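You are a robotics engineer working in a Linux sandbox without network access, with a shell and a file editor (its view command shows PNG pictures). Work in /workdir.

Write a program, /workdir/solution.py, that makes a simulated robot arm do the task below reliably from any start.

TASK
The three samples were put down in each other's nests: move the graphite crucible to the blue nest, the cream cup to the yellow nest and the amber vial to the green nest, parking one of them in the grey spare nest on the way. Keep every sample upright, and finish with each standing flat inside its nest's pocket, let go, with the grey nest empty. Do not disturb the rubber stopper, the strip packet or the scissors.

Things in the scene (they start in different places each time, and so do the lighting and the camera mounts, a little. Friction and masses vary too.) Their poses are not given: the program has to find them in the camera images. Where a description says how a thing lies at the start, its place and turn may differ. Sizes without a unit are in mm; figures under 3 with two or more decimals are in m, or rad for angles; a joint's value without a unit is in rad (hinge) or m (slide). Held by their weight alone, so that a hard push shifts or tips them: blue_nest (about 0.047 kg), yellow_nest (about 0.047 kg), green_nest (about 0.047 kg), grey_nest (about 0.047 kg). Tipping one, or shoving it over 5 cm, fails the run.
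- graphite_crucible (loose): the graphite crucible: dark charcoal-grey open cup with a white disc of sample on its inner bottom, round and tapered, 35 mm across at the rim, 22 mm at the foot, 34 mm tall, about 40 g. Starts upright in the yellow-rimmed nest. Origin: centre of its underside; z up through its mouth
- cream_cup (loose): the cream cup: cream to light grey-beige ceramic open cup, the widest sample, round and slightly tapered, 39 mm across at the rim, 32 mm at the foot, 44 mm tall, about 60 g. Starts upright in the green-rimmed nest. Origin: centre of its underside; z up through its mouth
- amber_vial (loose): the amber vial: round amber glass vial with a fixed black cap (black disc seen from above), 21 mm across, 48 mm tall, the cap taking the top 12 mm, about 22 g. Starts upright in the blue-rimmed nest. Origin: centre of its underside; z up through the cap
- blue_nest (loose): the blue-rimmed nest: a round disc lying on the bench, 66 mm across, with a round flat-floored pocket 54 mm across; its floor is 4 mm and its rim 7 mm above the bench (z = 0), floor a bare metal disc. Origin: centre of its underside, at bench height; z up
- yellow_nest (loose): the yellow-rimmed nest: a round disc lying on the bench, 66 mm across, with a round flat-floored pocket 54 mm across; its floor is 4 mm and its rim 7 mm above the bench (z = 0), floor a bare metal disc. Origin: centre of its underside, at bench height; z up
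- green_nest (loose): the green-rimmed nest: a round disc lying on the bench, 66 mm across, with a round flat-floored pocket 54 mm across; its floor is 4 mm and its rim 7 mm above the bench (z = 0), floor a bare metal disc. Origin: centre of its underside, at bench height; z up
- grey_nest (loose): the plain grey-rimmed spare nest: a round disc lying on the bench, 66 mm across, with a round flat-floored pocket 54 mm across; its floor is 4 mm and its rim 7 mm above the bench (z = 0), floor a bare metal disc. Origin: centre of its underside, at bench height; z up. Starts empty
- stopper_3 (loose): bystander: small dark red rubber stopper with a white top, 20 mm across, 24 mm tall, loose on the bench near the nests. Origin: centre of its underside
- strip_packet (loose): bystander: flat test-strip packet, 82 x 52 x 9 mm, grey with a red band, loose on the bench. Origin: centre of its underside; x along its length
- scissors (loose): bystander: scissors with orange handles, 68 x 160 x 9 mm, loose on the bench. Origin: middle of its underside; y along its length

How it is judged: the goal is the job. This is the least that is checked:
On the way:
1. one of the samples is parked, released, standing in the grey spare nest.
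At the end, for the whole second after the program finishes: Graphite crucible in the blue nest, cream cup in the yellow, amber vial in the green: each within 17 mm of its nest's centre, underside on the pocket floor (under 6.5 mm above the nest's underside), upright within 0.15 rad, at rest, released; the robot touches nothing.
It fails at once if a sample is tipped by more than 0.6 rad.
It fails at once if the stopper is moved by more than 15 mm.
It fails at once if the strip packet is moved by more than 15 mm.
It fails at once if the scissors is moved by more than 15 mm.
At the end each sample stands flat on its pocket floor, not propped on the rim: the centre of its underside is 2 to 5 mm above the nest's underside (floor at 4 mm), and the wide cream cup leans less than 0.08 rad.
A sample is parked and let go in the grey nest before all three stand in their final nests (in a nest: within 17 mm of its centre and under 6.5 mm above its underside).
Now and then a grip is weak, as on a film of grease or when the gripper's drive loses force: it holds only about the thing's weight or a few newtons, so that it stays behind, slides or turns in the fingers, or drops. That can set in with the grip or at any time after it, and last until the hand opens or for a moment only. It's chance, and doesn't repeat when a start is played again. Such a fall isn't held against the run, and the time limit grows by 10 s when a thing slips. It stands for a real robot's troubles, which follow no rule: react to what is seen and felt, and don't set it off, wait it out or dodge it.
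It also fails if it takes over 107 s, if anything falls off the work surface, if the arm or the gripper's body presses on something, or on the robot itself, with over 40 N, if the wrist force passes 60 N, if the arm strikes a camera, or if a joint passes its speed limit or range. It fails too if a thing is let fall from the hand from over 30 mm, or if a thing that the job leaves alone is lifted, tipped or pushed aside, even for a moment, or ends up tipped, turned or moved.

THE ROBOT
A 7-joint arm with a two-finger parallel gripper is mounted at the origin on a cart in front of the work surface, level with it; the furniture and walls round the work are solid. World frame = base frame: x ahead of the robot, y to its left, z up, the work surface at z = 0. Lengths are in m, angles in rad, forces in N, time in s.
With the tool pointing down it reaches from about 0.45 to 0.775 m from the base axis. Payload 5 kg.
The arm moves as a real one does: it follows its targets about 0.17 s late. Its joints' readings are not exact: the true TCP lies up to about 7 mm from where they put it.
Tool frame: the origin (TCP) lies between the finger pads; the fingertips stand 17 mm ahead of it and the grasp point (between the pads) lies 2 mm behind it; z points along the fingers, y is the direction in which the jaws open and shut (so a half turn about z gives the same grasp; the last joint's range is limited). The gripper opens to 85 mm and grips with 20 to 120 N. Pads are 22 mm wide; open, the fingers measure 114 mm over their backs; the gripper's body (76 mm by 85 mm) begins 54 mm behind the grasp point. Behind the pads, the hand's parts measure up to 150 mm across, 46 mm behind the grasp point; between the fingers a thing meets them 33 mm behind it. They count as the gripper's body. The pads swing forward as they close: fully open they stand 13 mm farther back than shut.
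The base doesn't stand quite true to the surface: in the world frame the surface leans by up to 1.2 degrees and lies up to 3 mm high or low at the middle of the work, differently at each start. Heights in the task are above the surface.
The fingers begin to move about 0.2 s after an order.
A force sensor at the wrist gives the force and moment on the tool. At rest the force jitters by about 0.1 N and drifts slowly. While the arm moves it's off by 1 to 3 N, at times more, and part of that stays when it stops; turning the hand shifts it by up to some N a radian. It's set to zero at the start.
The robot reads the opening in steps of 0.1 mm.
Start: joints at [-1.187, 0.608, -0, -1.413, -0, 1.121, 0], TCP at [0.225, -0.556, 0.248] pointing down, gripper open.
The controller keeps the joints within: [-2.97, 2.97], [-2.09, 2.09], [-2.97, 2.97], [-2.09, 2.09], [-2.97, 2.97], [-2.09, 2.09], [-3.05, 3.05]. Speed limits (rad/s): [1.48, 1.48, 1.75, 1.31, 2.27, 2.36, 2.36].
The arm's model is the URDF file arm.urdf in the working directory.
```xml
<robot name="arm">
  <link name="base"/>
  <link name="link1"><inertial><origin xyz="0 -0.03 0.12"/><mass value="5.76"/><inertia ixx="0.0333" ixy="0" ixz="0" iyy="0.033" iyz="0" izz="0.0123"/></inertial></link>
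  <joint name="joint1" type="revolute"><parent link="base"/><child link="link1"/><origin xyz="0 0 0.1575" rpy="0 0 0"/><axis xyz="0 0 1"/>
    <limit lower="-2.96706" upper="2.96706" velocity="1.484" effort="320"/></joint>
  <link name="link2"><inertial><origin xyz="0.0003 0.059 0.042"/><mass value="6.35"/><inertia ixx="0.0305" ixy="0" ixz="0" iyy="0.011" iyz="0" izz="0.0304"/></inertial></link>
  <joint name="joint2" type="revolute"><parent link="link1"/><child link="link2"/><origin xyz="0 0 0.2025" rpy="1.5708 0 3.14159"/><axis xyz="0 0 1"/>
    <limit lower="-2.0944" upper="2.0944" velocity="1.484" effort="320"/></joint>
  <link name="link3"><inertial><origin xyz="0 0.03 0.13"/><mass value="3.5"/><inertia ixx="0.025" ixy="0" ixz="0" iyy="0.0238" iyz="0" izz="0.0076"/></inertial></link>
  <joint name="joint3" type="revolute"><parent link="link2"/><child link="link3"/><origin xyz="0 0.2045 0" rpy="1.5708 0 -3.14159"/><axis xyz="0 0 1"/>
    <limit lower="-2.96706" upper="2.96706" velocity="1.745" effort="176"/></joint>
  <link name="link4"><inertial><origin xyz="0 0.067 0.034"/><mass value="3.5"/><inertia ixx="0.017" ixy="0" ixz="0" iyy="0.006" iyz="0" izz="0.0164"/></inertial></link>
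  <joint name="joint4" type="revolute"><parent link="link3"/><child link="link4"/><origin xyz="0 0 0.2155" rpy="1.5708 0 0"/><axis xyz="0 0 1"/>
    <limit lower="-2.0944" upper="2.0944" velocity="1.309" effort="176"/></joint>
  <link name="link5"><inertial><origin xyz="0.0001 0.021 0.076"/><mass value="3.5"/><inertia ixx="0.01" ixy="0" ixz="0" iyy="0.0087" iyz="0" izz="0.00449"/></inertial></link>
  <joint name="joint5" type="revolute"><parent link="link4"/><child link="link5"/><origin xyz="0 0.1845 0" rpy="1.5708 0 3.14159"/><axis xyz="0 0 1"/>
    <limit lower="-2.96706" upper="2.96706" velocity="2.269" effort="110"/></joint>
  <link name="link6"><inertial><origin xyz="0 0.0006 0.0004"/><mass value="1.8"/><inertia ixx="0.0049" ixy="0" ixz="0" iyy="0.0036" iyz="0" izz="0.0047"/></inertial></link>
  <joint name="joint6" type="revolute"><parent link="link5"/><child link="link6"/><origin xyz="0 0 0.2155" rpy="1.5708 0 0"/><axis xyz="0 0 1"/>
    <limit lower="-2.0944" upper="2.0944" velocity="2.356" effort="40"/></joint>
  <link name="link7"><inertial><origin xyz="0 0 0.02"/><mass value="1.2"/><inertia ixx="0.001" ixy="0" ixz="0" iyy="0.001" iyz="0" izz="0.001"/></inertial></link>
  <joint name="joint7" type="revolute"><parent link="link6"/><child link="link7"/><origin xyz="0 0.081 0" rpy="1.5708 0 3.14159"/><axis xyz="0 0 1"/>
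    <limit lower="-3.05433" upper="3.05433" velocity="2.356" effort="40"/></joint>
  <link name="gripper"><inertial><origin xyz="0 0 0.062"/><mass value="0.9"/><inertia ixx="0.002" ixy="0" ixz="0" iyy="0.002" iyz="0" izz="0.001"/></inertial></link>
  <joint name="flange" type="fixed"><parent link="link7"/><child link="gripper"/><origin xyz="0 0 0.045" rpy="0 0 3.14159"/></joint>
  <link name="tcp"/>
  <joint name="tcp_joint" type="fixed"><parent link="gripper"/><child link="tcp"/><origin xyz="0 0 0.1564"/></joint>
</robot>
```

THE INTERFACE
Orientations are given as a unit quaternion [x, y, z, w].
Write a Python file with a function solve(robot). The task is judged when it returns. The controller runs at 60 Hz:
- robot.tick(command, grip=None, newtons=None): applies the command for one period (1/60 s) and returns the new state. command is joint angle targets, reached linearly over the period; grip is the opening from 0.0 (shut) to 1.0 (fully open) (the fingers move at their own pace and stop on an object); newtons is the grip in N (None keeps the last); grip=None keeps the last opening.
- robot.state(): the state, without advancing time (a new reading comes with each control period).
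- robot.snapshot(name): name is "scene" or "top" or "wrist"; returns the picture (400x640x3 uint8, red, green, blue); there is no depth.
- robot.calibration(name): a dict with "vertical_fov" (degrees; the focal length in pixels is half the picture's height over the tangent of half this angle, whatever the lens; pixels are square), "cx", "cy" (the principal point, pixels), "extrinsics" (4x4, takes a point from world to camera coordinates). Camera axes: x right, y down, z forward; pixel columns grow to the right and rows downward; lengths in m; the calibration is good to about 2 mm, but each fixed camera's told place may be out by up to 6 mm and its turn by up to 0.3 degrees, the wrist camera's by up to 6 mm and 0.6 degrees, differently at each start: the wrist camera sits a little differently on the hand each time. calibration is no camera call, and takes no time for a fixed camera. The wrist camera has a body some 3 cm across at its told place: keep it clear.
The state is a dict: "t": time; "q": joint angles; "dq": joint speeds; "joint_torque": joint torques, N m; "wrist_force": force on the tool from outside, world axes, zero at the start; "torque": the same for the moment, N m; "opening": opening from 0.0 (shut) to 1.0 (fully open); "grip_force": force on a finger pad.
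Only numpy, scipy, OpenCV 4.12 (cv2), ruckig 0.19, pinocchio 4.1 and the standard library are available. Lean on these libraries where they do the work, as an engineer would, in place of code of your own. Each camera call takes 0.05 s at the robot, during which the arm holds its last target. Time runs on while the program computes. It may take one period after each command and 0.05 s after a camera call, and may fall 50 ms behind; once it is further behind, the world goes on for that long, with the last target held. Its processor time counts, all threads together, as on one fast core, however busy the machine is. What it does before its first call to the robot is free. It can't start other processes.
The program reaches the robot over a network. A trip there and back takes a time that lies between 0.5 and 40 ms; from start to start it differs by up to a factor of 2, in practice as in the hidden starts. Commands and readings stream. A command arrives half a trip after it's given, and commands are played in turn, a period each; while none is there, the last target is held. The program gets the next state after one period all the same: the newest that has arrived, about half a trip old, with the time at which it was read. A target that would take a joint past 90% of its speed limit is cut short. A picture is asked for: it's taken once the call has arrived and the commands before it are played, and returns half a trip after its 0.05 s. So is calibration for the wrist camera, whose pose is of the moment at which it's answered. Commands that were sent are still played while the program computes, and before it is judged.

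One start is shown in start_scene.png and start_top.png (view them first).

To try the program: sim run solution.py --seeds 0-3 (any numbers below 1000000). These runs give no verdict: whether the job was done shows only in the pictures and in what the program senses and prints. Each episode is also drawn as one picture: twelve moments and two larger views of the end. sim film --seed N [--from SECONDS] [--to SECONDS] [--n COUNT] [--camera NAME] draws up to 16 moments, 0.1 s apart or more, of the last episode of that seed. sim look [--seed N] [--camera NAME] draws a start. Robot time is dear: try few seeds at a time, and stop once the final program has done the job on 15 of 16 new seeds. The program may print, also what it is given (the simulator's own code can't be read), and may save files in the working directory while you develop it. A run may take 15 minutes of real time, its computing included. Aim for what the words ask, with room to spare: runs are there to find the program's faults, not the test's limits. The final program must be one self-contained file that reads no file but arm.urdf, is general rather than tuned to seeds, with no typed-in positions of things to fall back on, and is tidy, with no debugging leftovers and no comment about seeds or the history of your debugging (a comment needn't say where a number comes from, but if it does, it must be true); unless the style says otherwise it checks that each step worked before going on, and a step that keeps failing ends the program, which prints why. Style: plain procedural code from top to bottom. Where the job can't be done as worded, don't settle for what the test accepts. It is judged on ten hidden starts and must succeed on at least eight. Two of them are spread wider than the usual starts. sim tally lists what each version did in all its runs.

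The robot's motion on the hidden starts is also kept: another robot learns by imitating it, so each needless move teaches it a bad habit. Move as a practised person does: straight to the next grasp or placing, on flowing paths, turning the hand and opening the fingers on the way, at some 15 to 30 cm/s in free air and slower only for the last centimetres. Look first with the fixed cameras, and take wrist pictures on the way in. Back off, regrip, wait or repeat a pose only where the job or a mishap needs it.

View /workdir/start_scene.png

View /workdir/start_top.png

```bash
cd /workdir; ls -la; sim --help; sim run --help; sim look --help; sim film --help; nproc; python -V
```

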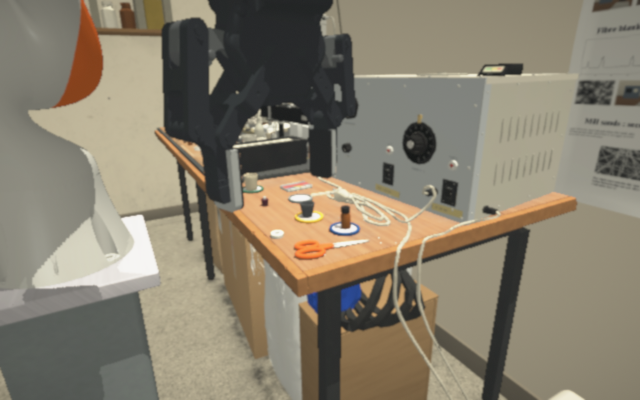

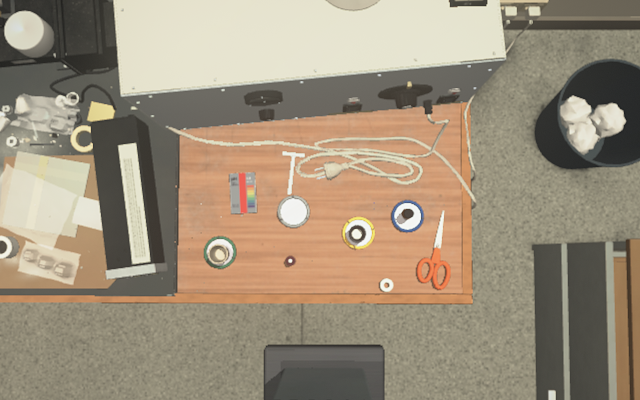

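```text
total 584
drwxr-xr-x  3 agent agent   4096 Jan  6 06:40 .
drwxr-xr-x 23 root  root    4096 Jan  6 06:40 ..
-rw-r--r--  1 agent agent   3293 Jan  1  1970 arm.urdf
drwxr-xr-x  2 agent agent   4096 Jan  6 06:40 pics
-rw-r--r--  1 agent agent 260196 Jan  1  1970 start_scene.png
-rw-r--r--  1 agent agent 316195 Jan  1  1970 start_top.png
usage: sim [-h] {run,look,film,tally} ...

positional arguments:
  {run,look,film,tally}

options:
  -h, --help            show this help message and exit
usage: sim run [-h] [--seeds SEEDS] [--film] program

positional arguments:
  program

options:
  -h, --help     show this help message and exit
  --seeds SEEDS
  --film
usage: sim look [-h] [--seed SEED] [--camera CAMERA]

options:
  -h, --help       show this help message and exit
  --seed SEED
  --camera CAMERA
usage: sim film [-h] [--seed SEED] [--from START] [--to STOP] [--n N]
                [--camera CAMERA]

options:
  -h, --help       show this help message and exit
  --seed SEED
  --from START
  --to STOP
  --n N
  --camera CAMERA
4
Python 3.13.15
```

```bash
cd /workdir; ls pics; for s in 1 2 3 4 5 6; do sim look --seed $s --camera top; done; sim look --seed 1 --camera wrist; ls pics; sim tally
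```

```text
picture: /workdir/pics/look_1.png
picture: /workdir/pics/look_2.png
picture: /workdir/pics/look_3.png
picture: /workdir/pics/look_4.png
picture: /workdir/pics/look_5.png
picture: /workdir/pics/look_6.png
picture: /workdir/pics/look_7.png
look_1.png
look_2.png
look_3.png
look_4.png
look_5.png
look_6.png
look_7.png
no runs yet
```

```bash
cd /workdir; python -c "
import cv2,numpy as np
ims=[cv2.imread(f'pics/look_{i}.png') for i in range(1,8)]
print([i.shape for i in ims])
cv2.imwrite('m.png',np.vstack([np.hstack(ims[i:i+2]) for i in (0,2,4)]))
"
```

View /workdir/m.png

View /workdir/pics/look_7.png

```text
[(400, 640, 3), (400, 640, 3), (400, 640, 3), (400, 640, 3), (400, 640, 3), (400, 640, 3), (400, 640, 3)]
```

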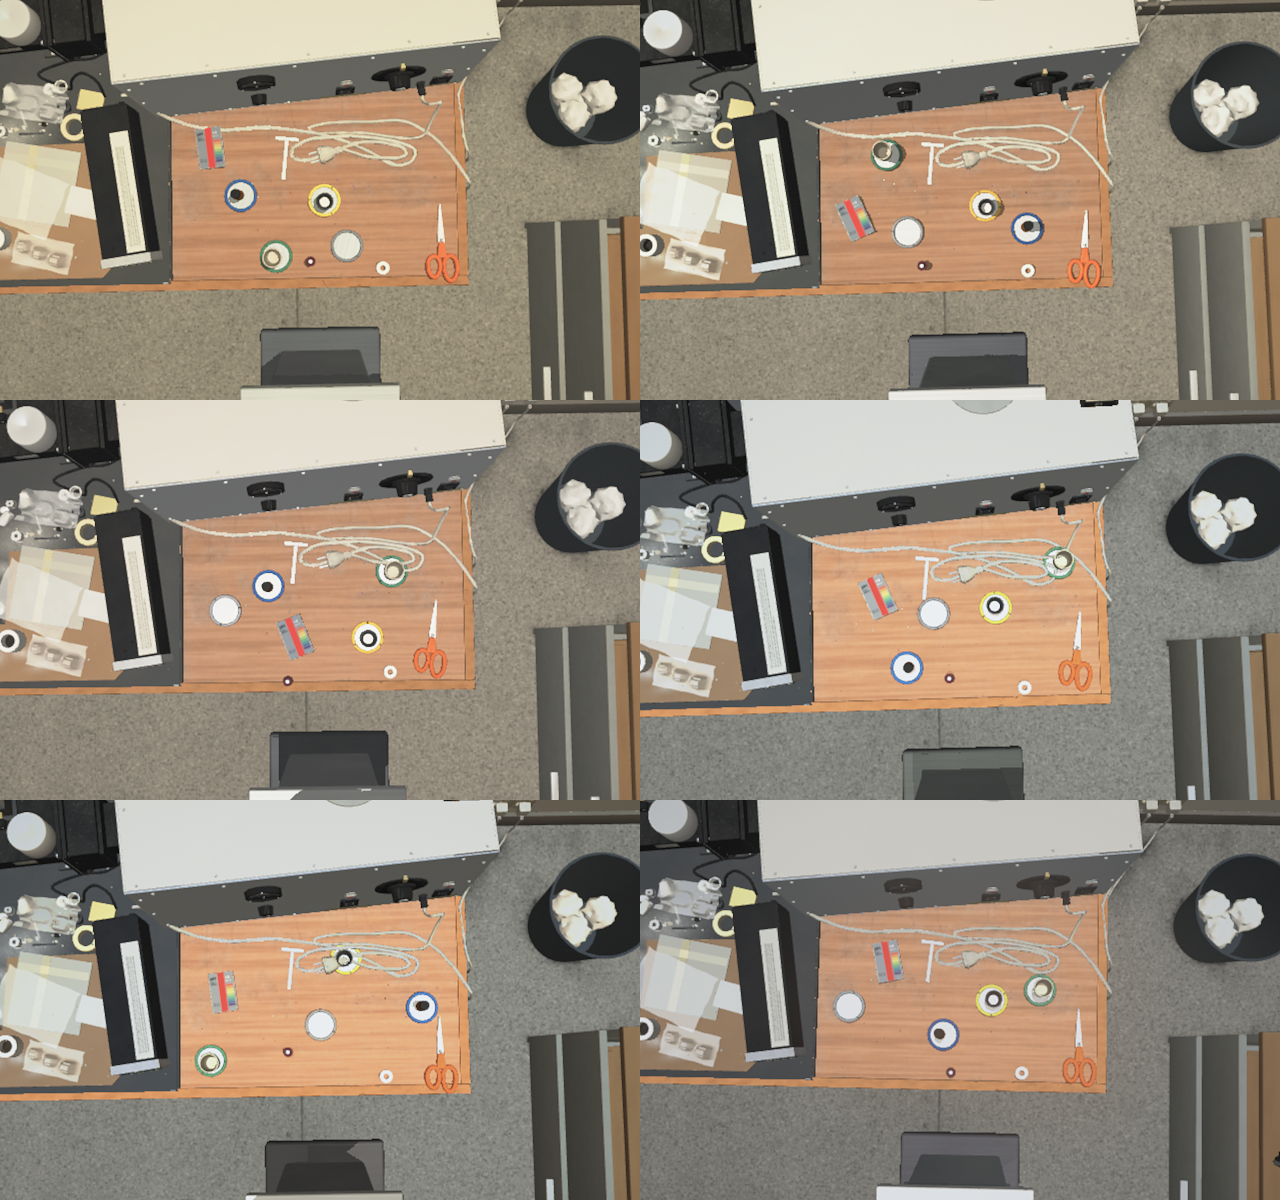

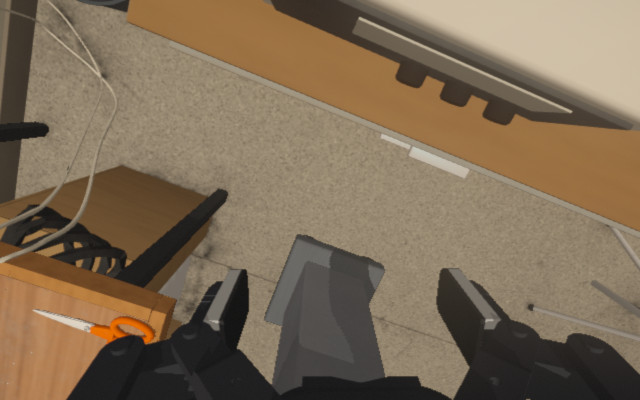

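```bash
cd /workdir; mkdir -p d; cat > probe.py <<'E'
import numpy as np, cv2, pickle, time, os
import pinocchio as pin
def solve(robot):
    np.set_printoptions(precision=4,suppress=True,linewidth=150)
    m=pin.buildModelFromUrdf('arm.urdf');d=m.createData()
    s=robot.state();print(s)
    pin.framesForwardKinematics(m,d,np.array(s['q']));T=d.oMf[m.getFrameId('tcp')].homogeneous
    print(T)
    out={}
    for n in('top','scene','wrist'):
        c=robot.calibration(n);im=robot.snapshot(n);out[n]=(c,im)
        print(n,{k:v for k,v in c.items() if k!='extrinsics'});print(np.linalg.inv(np.array(c['extrinsics'])))
    print(np.linalg.inv(T)@np.linalg.inv(np.array(c['extrinsics'])))
    pickle.dump(out,open('d/probe_%d.pkl'%int(time.time()*1000),'wb'))
    print(os.getcwd())
E
sim run probe.py --seeds 0-1; ls d pics
```

```text
seed 0: ran (1.48 s)
  peaks (forces smoothed over 0.04 s; joint_speed as a share of its limit): {'wrist_N': 0.02, 'joint_speed': 0.0}
  printed:
    {'t': 0.0, 'q': array([-1.187 ,  0.6078,  0.    , -1.4132, -0.    ,  1.1206,  0.    ]), 'dq': array([-0.0025, -0.0011, -0.0022, -0.0005,  0.0016,  0.0038,  0.0002]), 'joint_torque': array([ -0.209 , -57.8209,  -0.6731,  24.0785,  -0.6722,  -0.0435,   0.0107]), 'wrist_force': array([0., 0., 0.]), 'torque': array([-0.0029, -0.0019, -0.0043]), 'grip_force': 0.0, 'opening': 1.0000936768149882}
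    [[ 0.3744 -0.9273  0.      0.2247]
     [-0.9273 -0.3744 -0.     -0.5563]
     [ 0.     -0.     -1.      0.2483]
     [ 0.      0.      0.      1.    ]]
    top {'vertical_fov': 33.271075553504396, 'cx': 326.10789044588955, 'cy': 207.94640320738196}
    [[ 0.0027 -0.9982  0.0591  0.4565]
     [-1.     -0.0021  0.0097 -0.008 ]
     [-0.0096 -0.0591 -0.9982  1.354 ]
     [ 0.      0.      0.      1.    ]]
    scene {'vertical_fov': 56.55800283234691, 'cx': 310.9094629423377, 'cy': 197.81835959264689}
    [[ 0.8878 -0.1537  0.4337  0.111 ]
     [-0.4587 -0.2208  0.8607 -0.8168]
     [-0.0365 -0.9631 -0.2666  0.2876]
     [ 0.      0.      0.      1.    ]]
    wrist {'vertical_fov': 62.97416323101907, 'cx': 318.7018493196951, 'cy': 201.578012670618}
    [[-0.9269 -0.3568 -0.1164  0.269 ]
     [-0.3753  0.8818  0.2855 -0.6252]
     [ 0.0007  0.3083 -0.9513  0.3744]
     [ 0.      0.      0.      1.    ]]
    [[ 0.001  -0.9513 -0.3084  0.0805]
     [ 1.      0.0007  0.001  -0.0153]
     [-0.0007 -0.3084  0.9513 -0.1261]
     [ 0.      0.      0.      1.    ]]
    /workdir
seed 1: ran (1.49 s)
  peaks (forces smoothed over 0.04 s; joint_speed as a share of its limit): {'wrist_N': 0.03, 'joint_speed': 0.0}
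  printed:
    {'t': 0.0, 'q': array([-1.187 ,  0.6078,  0.    , -1.4132,  0.    ,  1.1206, -0.    ]), 'dq': array([-0.0022, -0.0003,  0.0026,  0.0017,  0.0015,  0.0018,  0.0011]), 'joint_torque': array([  0.9329, -57.9899,  -0.1261,  24.0168,  -0.6112,  -0.0244,   0.0105]), 'wrist_force': array([0., 0., 0.]), 'torque': array([ 0.0043, -0.0098,  0.0029]), 'grip_force': 0.0, 'opening': 1.0000936768149882}
    [[ 0.3745 -0.9272 -0.      0.2247]
     [-0.9272 -0.3745  0.     -0.5563]
     [-0.     -0.     -1.      0.2483]
     [ 0.      0.      0.      1.    ]]
    top {'vertical_fov': 33.271075553504396, 'cx': 326.10789044588955, 'cy': 207.94640320738196}
    [[-0.0192 -0.9996  0.0183  0.4781]
     [-0.9998  0.0191 -0.0077 -0.0021]
     [ 0.0073 -0.0185 -0.9998  1.3475]
     [ 0.      0.      0.      1.    ]]
    scene {'vertical_fov': 56.55800283234691, 'cx': 310.9094629423377, 'cy': 197.81835959264689}
    [[ 0.8845 -0.1498  0.4418  0.132 ]
     [-0.4661 -0.2495  0.8488 -0.7948]
     [-0.0169 -0.9567 -0.2905  0.3037]
     [ 0.      0.      0.      1.    ]]
    wrist {'vertical_fov': 62.97416323101907, 'cx': 318.7018493196951, 'cy': 201.578012670618}
    [[-0.9269 -0.3568 -0.1164  0.269 ]
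     [-0.3753  0.8818  0.2855 -0.6252]
     [ 0.0007  0.3083 -0.9513  0.3744]
     [ 0.      0.      0.      1.    ]]
    [[ 0.0009 -0.9513 -0.3083  0.0805]
     [ 1.      0.0007  0.001  -0.0153]
     [-0.0007 -0.3083  0.9513 -0.1261]
     [ 0.      0.      0.      1.    ]]
    /workdir
2 run
d:
probe_1799217678145.pkl
probe_1799217678903.pkl

pics:
look_1.png
look_2.png
look_3.png
look_4.png
look_5.png
look_6.png
look_7.png
```

```bash
cd /workdir; time (for s in $(seq 7 36); do sim look --seed $s --camera top >/dev/null; done); python -c "
import cv2,numpy as np
ims=[cv2.imread(f'pics/look_{i}.png')[70:320,140:500] for i in range(8,38)]
cv2.imwrite('m.png',np.vstack([np.hstack(ims[i:i+5]) for i in range(0,30,5)]))
import pickle,glob
o=[pickle.load(open(f,'rb')) for f in sorted(glob.glob('d/probe*'))]
cv2.imwrite('m2.png',np.vstack([cv2.resize(x['wrist'][1][200:400,120:560,::-1],None,fx=3,fy=3,interpolation=cv2.INTER_CUBIC) for x in o]))
c=o[0]['top'][0];T=np.linalg.inv(c['extrinsics']);f=200/np.tan(np.radians(c['vertical_fov']/2))
def bp(u,v,z=0):
  r=T[:3,:3]@[(u-c['cx'])/f,(v-c['cy'])/f,1];return (T[:3,3]+r*(z-T[2,3])/r[2]).round(3)
print(bp(178,128),bp(465,103),bp(178,300),bp(470,300),bp(122,97,.25),bp(505,58,.25),bp(265,118,.05),bp(165,265),bp(150,120))
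cv2.imwrite('m3.png',cv2.resize(o[0]['top'][1][70:320,140:500,::-1],None,fx=4,fy=4,interpolation=cv2.INTER_CUBIC))
"
```

View /workdir/m.png

View /workdir/m2.png

View /workdir/m3.png

```text
[0.67  0.283 0.   ] [ 0.71  -0.297  0.   ] [0.324 0.288 0.   ] [ 0.312 -0.298  0.   ] [0.687 0.321 0.25 ] [ 0.74 -0.31  0.25] [0.679 0.103 0.05 ] [0.394 0.313 0.   ] [0.687 0.339 0.   ]

real	1m50.614s
user	0m1.035s
sys	0m0.282s
```

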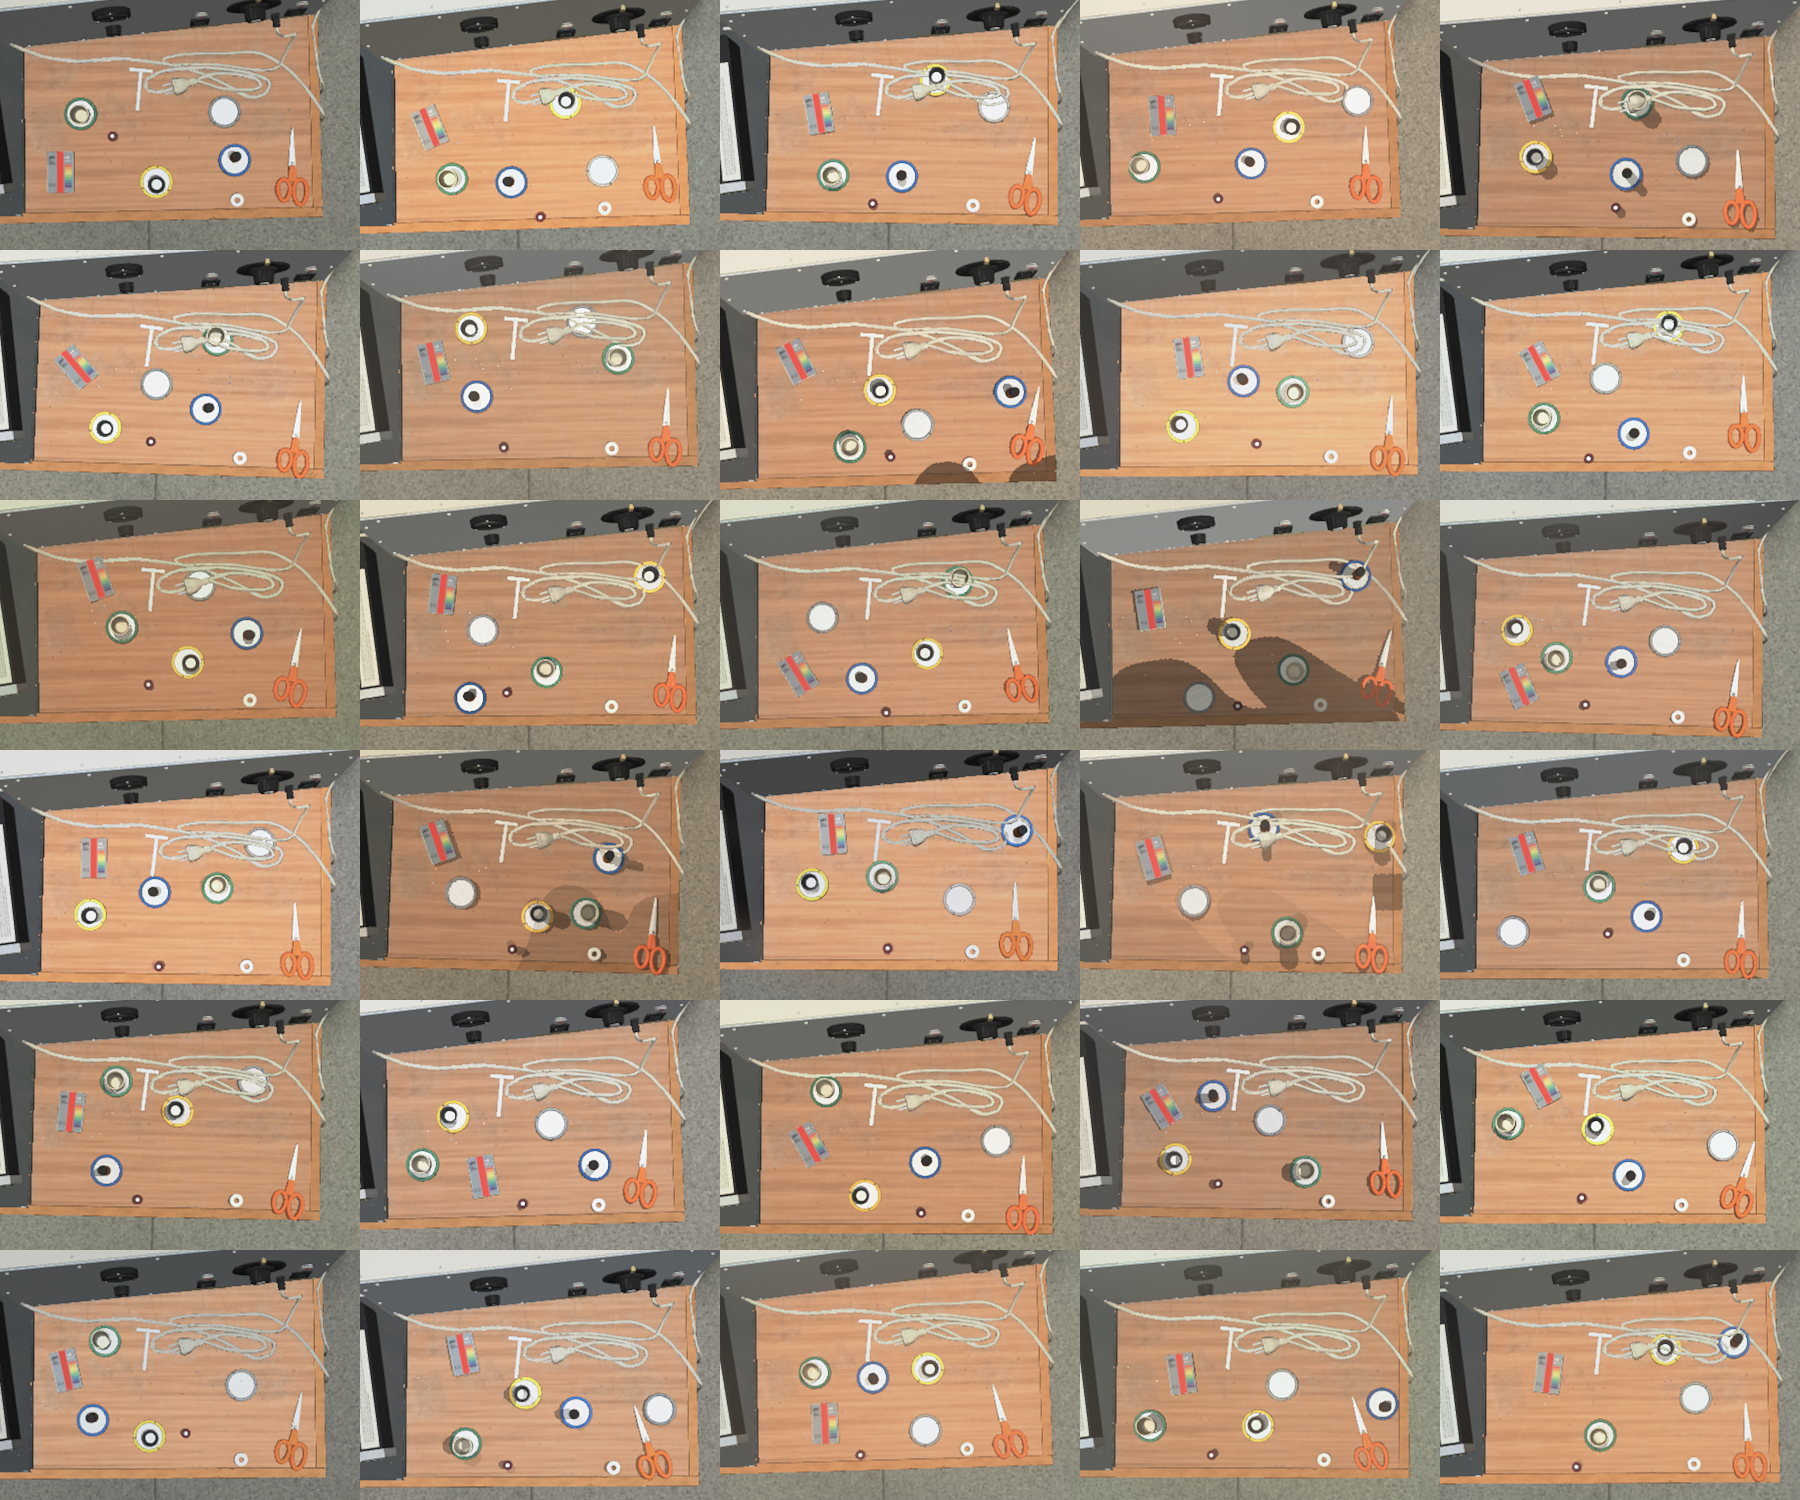

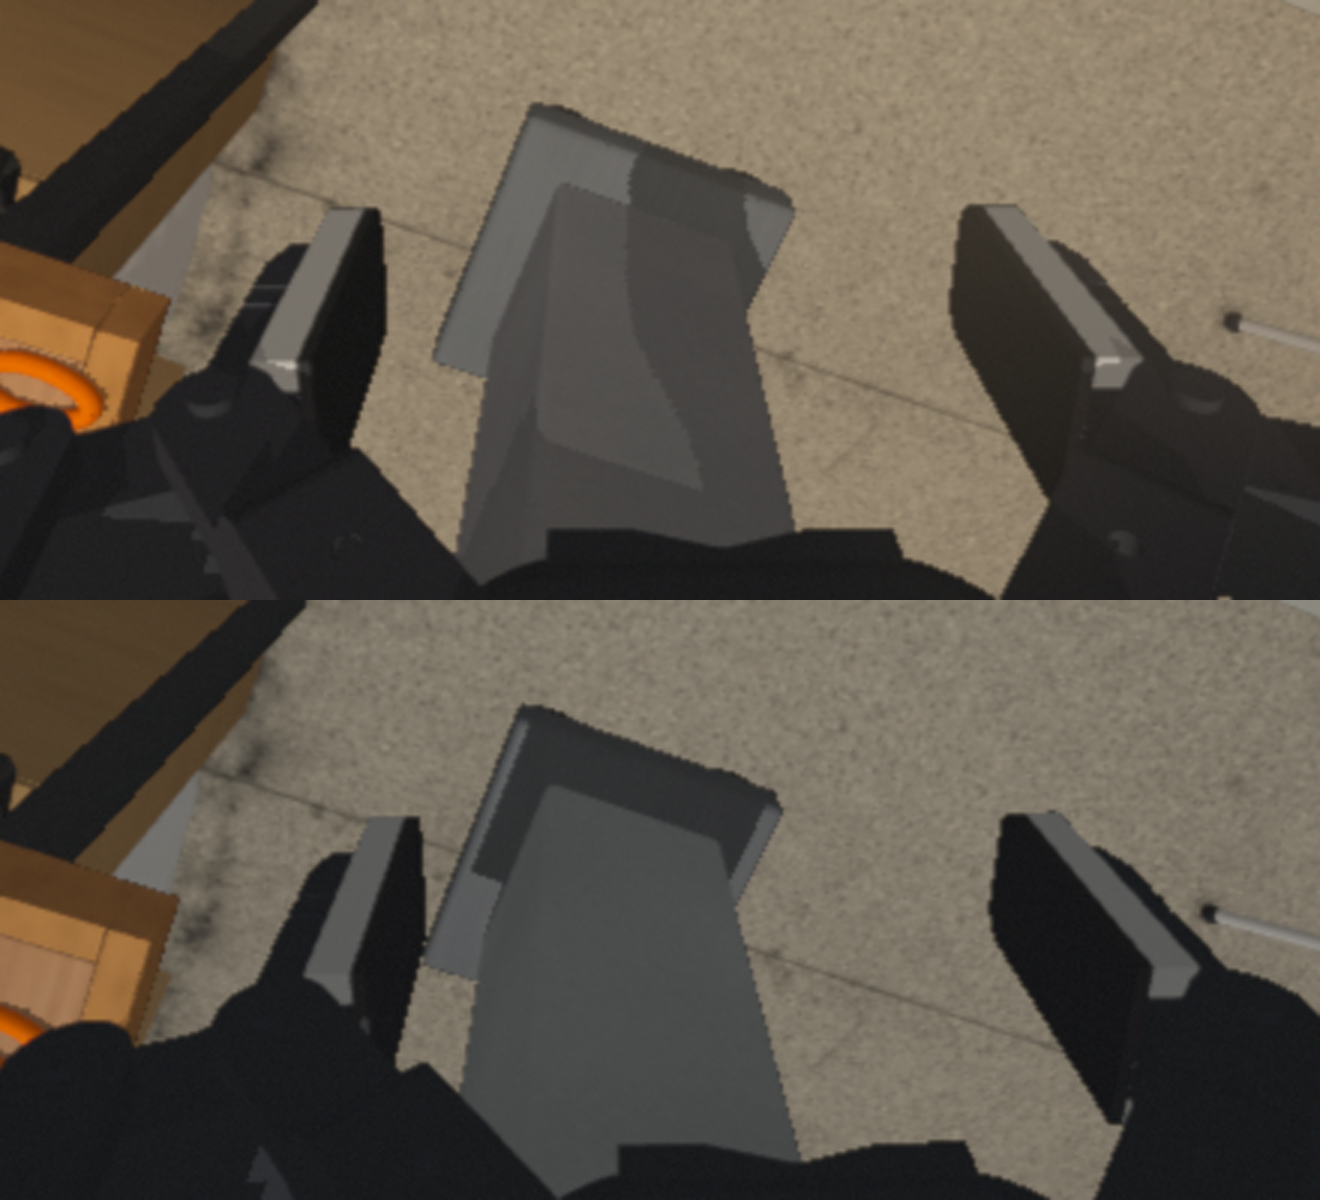

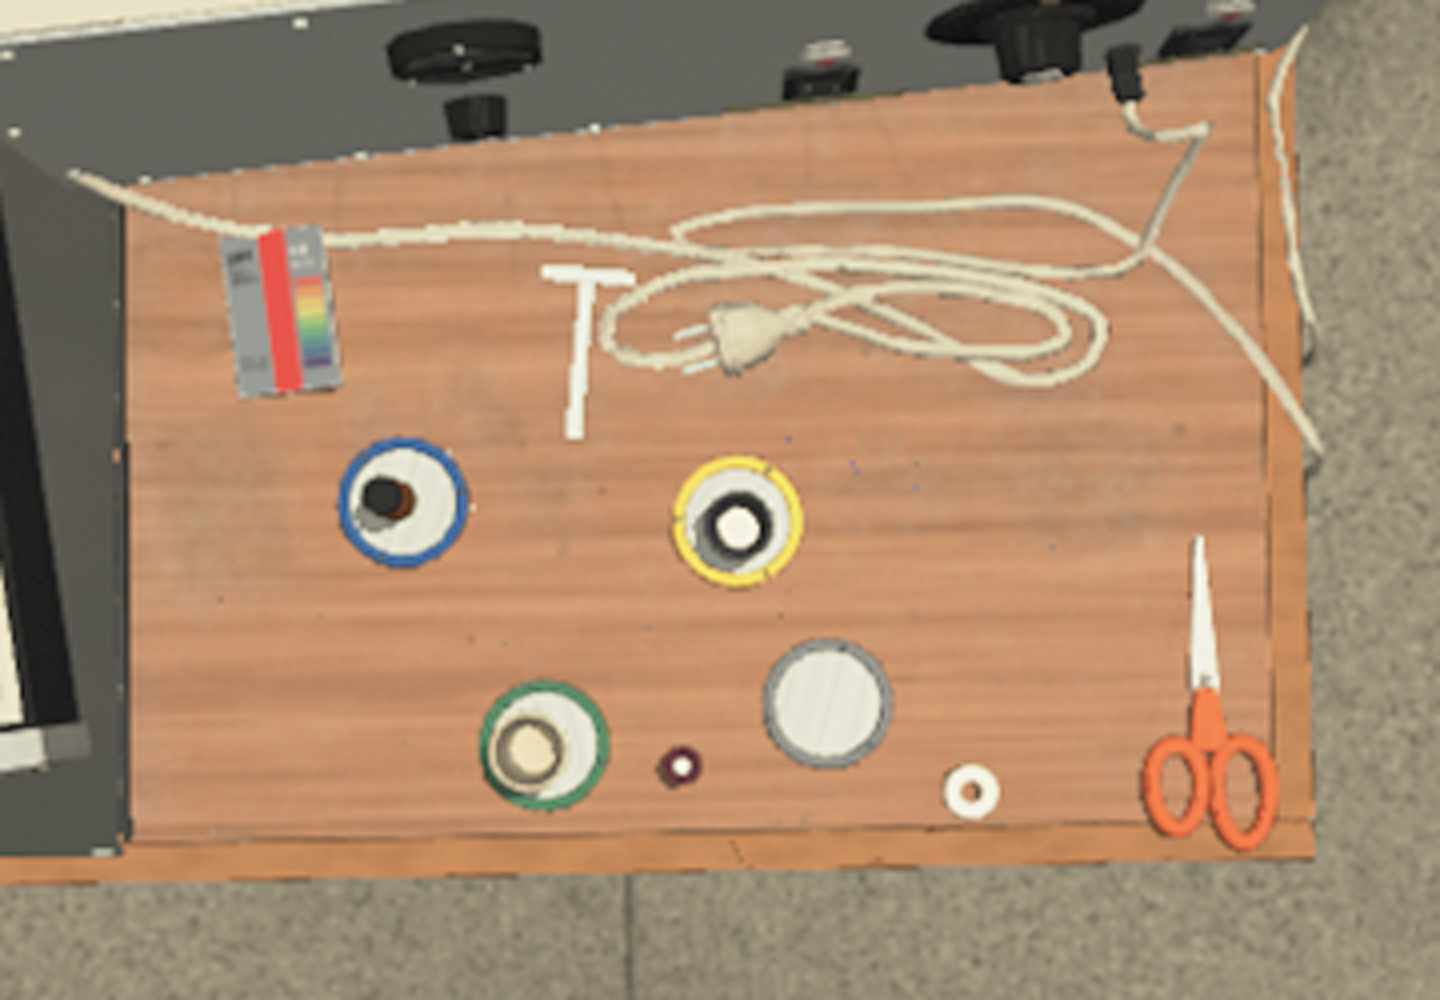

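```bash
cd /workdir; cat > top.py <<'E'
import cv2,numpy as np,glob,pickle,time
def chroma(im):
    l=np.log(im.astype(np.float32)+8); return l[...,0]-l[...,1], l[...,1]-l[...,2], l.mean(2)
def ring(r0,r1):
    n=int(r1)+1; y,x=np.mgrid[-n:n+1,-n:n+1]; r=np.hypot(x,y)
    k=(np.clip(r-r0+.5,0,1) if r0>0 else 1)*np.clip(r1-r+.5,0,1); return (k/k.sum()).astype(np.float32)
def ramp(x,a,b): return np.clip((x-a)/(b-a),0,1).astype(np.float32)
def find(im,s=0.497):
    a,b,l=chroma(im)
    wood=ramp(a,.15,.25)*ramp(b,.1,.2)
    n,lab,st,_=cv2.connectedComponentsWithStats(cv2.morphologyEx((wood>.5).astype(np.uint8),cv2.MORPH_OPEN,np.ones((3,3))))
    k=1+np.argmax(st[1:,4])
    closed=cv2.morphologyEx((wood>.5).astype(np.uint8),cv2.MORPH_CLOSE,np.ones((9,9)))
    closed=cv2.morphologyEx(closed,cv2.MORPH_OPEN,np.ones((21,21)))
    c=max(cv2.findContours(closed,cv2.RETR_EXTERNAL,cv2.CHAIN_APPROX_SIMPLE)[0],key=cv2.contourArea)
    bench=cv2.fillConvexPoly(np.zeros(a.shape,np.uint8),cv2.convexHull(c),1)
    F=lambda x,r0,r1:cv2.filter2D(x,-1,ring(r0*s,r1*s))
    maps={'blue':ramp(-b,.1,.35)*ramp(-a,0,.2),'green':ramp(-a,.1,.3)*ramp(b,-.1,.05),'yellow':ramp(b-a,.3,.55)*ramp(a,-.2,-.1)}
    out={};free=bench.copy()
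    for k,m in maps.items():
        sc=(F(m,27,33)-F(m,36,42))*bench
        _,v,_,p=cv2.minMaxLoc(sc); s2=cv2.circle(sc.copy(),p,15,0,-1).max(); out[k]=(p,v,s2); cv2.circle(free,p,int(60*s),0,-1)
    nw=1-wood
    sc=(F(nw,0,32)-.5*F(nw,35,41)+np.clip(F(l,0,26)-F(l,28,33),-.3,.3))*free
    _,v,_,p=cv2.minMaxLoc(sc); out['grey']=(p,v,cv2.circle(sc.copy(),p,15,0,-1).max())
    red=ramp(a,.2,.4)*ramp(b,.15,.05)
    sc=(F(red,4,10)-F(red,13,19)+np.clip(F(l,13,19)-F(l,5,10),-1,.7)+np.clip(F(l,0,3)-F(l,5,10),-1,.7))*free
    _,v,_,p=cv2.minMaxLoc(sc); out['stop']=(p,v,cv2.circle(sc.copy(),p,15,0,-1).max())
    return out,bench
if __name__=='__main__':
    ims=[]
    for i in list(range(1,7))+list(range(8,38)):
        im=cv2.imread(f'pics/look_{i}.png');t=time.time();o,b=find(im[...,::-1]);t=time.time()-t
        print(i,'%.3f'%t,' '.join(f'{k} {v[1]:.2f}/{v[2]:.2f}' for k,v in o.items()))
        im[b==0]//=2
        for (k,v),c in zip(o.items(),[(255,0,0),(0,255,0),(0,255,255),(255,0,255),(0,0,0)]): cv2.circle(im,v[0],20 if k!='stop' else 9,c,1)
        ims.append(im[90:310,160:490])
    cv2.imwrite('m.png',np.vstack([np.hstack(ims[i:i+6]) for i in range(0,36,6)]))
    for f in sorted(glob.glob('d/probe*')):
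        c,im=pickle.load(open(f,'rb'))['top'];T=np.linalg.inv(c['extrinsics']);f=200/np.tan(np.radians(c['vertical_fov']/2))
        def bp(u,v,z=0):
          r=T[:3,:3]@[(u-c['cx'])/f,(v-c['cy'])/f,1];return (T[:3,3]+r*(z-T[2,3])/r[2]).round(3)
        print({k:bp(*v[0]) for k,v in find(im)[0].items()},bp(172,116),bp(458,83))
E
python top.py
```

View /workdir/m.png

```text
1 0.181 blue 0.65/0.06 green 0.66/0.07 yellow 0.81/0.07 grey 1.29/0.68 stop 1.98/0.70
2 0.180 blue 0.61/0.06 green 0.49/0.07 yellow 0.54/0.06 grey 1.29/0.75 stop 1.80/0.76
3 0.188 blue 0.63/0.05 green 0.55/0.07 yellow 0.61/0.06 grey 1.26/0.71 stop 1.96/0.72
4 0.184 blue 0.70/0.07 green 0.46/0.08 yellow 0.81/0.07 grey 1.26/0.68 stop 2.00/0.71
5 0.182 blue 0.65/0.06 green 0.67/0.06 yellow 0.37/0.08 grey 1.27/0.65 stop 1.89/0.72
6 0.175 blue 0.50/0.05 green 0.53/0.06 yellow 0.72/0.07 grey 1.21/0.69 stop 1.75/0.51
8 0.187 blue 0.72/0.06 green 0.72/0.06 yellow 0.75/0.07 grey 1.29/0.72 stop 1.95/0.72
9 0.181 blue 0.60/0.06 green 0.62/0.07 yellow 0.52/0.08 grey 1.24/0.65 stop 1.89/0.69
10 0.183 blue 0.64/0.06 green 0.65/0.06 yellow 0.41/0.10 grey 1.18/0.71 stop 1.94/0.72
11 0.187 blue 0.51/0.06 green 0.43/0.06 yellow 0.68/0.06 grey 1.24/0.68 stop 1.79/0.69
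12 0.182 blue 0.68/0.06 green 0.49/0.07 yellow 0.68/0.07 grey 1.28/0.77 stop 1.84/0.75
13 0.187 blue 0.61/0.06 green 0.34/0.08 yellow 0.75/0.06 grey 1.27/0.66 stop 1.98/0.71
14 0.196 blue 0.60/0.06 green 0.59/0.07 yellow 0.60/0.07 grey 0.94/0.66 stop 1.84/0.59
15 0.178 blue 0.69/0.06 green 0.65/0.06 yellow 0.68/0.07 grey 1.30/0.69 stop 1.96/0.72
16 0.184 blue 0.53/0.05 green 0.61/0.06 yellow 0.83/0.07 grey 0.95/0.60 stop 1.80/0.58
17 0.189 blue 0.68/0.06 green 0.65/0.06 yellow 0.38/0.09 grey 1.25/0.68 stop 1.89/0.73
18 0.202 blue 0.41/0.04 green 0.45/0.05 yellow 0.69/0.06 grey 1.08/0.62 stop 1.77/0.59
19 0.185 blue 0.59/0.07 green 0.64/0.06 yellow 0.52/0.07 grey 1.28/0.72 stop 1.87/0.71
20 0.188 blue 0.53/0.05 green 0.28/0.08 yellow 0.59/0.06 grey 1.28/0.67 stop 1.79/0.75
21 0.171 blue 0.44/0.06 green 0.53/0.06 yellow 0.61/0.06 grey 1.24/0.77 stop 1.73/0.64
22 0.180 blue 0.59/0.06 green 0.51/0.07 yellow 0.58/0.06 grey 1.29/0.71 stop 1.79/0.61
23 0.140 blue 0.58/0.06 green 0.60/0.06 yellow 0.77/0.06 grey 1.03/0.69 stop 1.88/0.71
24 0.176 blue 0.48/0.06 green 0.60/0.06 yellow 0.48/0.07 grey 1.29/0.76 stop 1.87/0.77
25 0.167 blue 0.60/0.07 green 0.58/0.06 yellow 0.78/0.06 grey 1.24/0.68 stop 2.00/0.66
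26 0.187 blue 0.23/0.05 green 0.41/0.05 yellow 0.40/0.06 grey 1.29/0.74 stop 1.62/0.60
27 0.156 blue 0.63/0.06 green 0.61/0.07 yellow 0.33/0.07 grey 1.29/0.70 stop 1.83/0.63
28 0.162 blue 0.64/0.06 green 0.64/0.06 yellow 0.62/0.06 grey 1.05/0.69 stop 1.96/0.71
29 0.177 blue 0.71/0.06 green 0.76/0.07 yellow 0.71/0.07 grey 1.26/0.72 stop 1.98/0.70
30 0.181 blue 0.60/0.05 green 0.53/0.06 yellow 0.56/0.06 grey 1.29/0.70 stop 1.90/0.74
31 0.197 blue 0.59/0.06 green 0.64/0.06 yellow 0.57/0.06 grey 1.28/0.69 stop 1.76/0.73
32 0.195 blue 0.64/0.06 green 0.68/0.07 yellow 0.82/0.07 grey 1.26/0.67 stop 1.88/0.72
33 0.187 blue 0.70/0.07 green 0.63/0.07 yellow 0.75/0.07 grey 1.21/0.67 stop 1.97/0.67
34 0.197 blue 0.70/0.06 green 0.64/0.07 yellow 0.78/0.07 grey 1.20/0.68 stop 1.91/0.76
35 0.199 blue 0.38/0.04 green 0.35/0.04 yellow 0.77/0.07 grey 1.30/0.63 stop 1.66/0.52
36 0.202 blue 0.44/0.04 green 0.52/0.06 yellow 0.62/0.07 grey 1.29/0.69 stop 1.64/0.53
37 0.192 blue 0.46/0.07 green 0.58/0.06 yellow 0.48/0.07 grey 1.29/0.65 stop 1.75/0.59
{'blue': array([0.532, 0.16 , 0.   ]), 'green': array([0.408, 0.092, 0.   ]), 'yellow': array([ 0.519, -0.009,  0.   ]), 'grey': array([ 0.427, -0.051,  0.   ]), 'stop': array([0.397, 0.022, 0.   ])} [0.694 0.294 0.   ] [ 0.75  -0.284  0.   ]
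{'blue': array([0.455, 0.098, 0.   ]), 'green': array([ 0.573, -0.067,  0.   ]), 'yellow': array([ 0.462, -0.092,  0.   ]), 'grey': array([0.51 , 0.005, 0.   ]), 'stop': array([0.393, 0.047, 0.   ])} [0.725 0.321 0.   ] [ 0.793 -0.264  0.   ]
```

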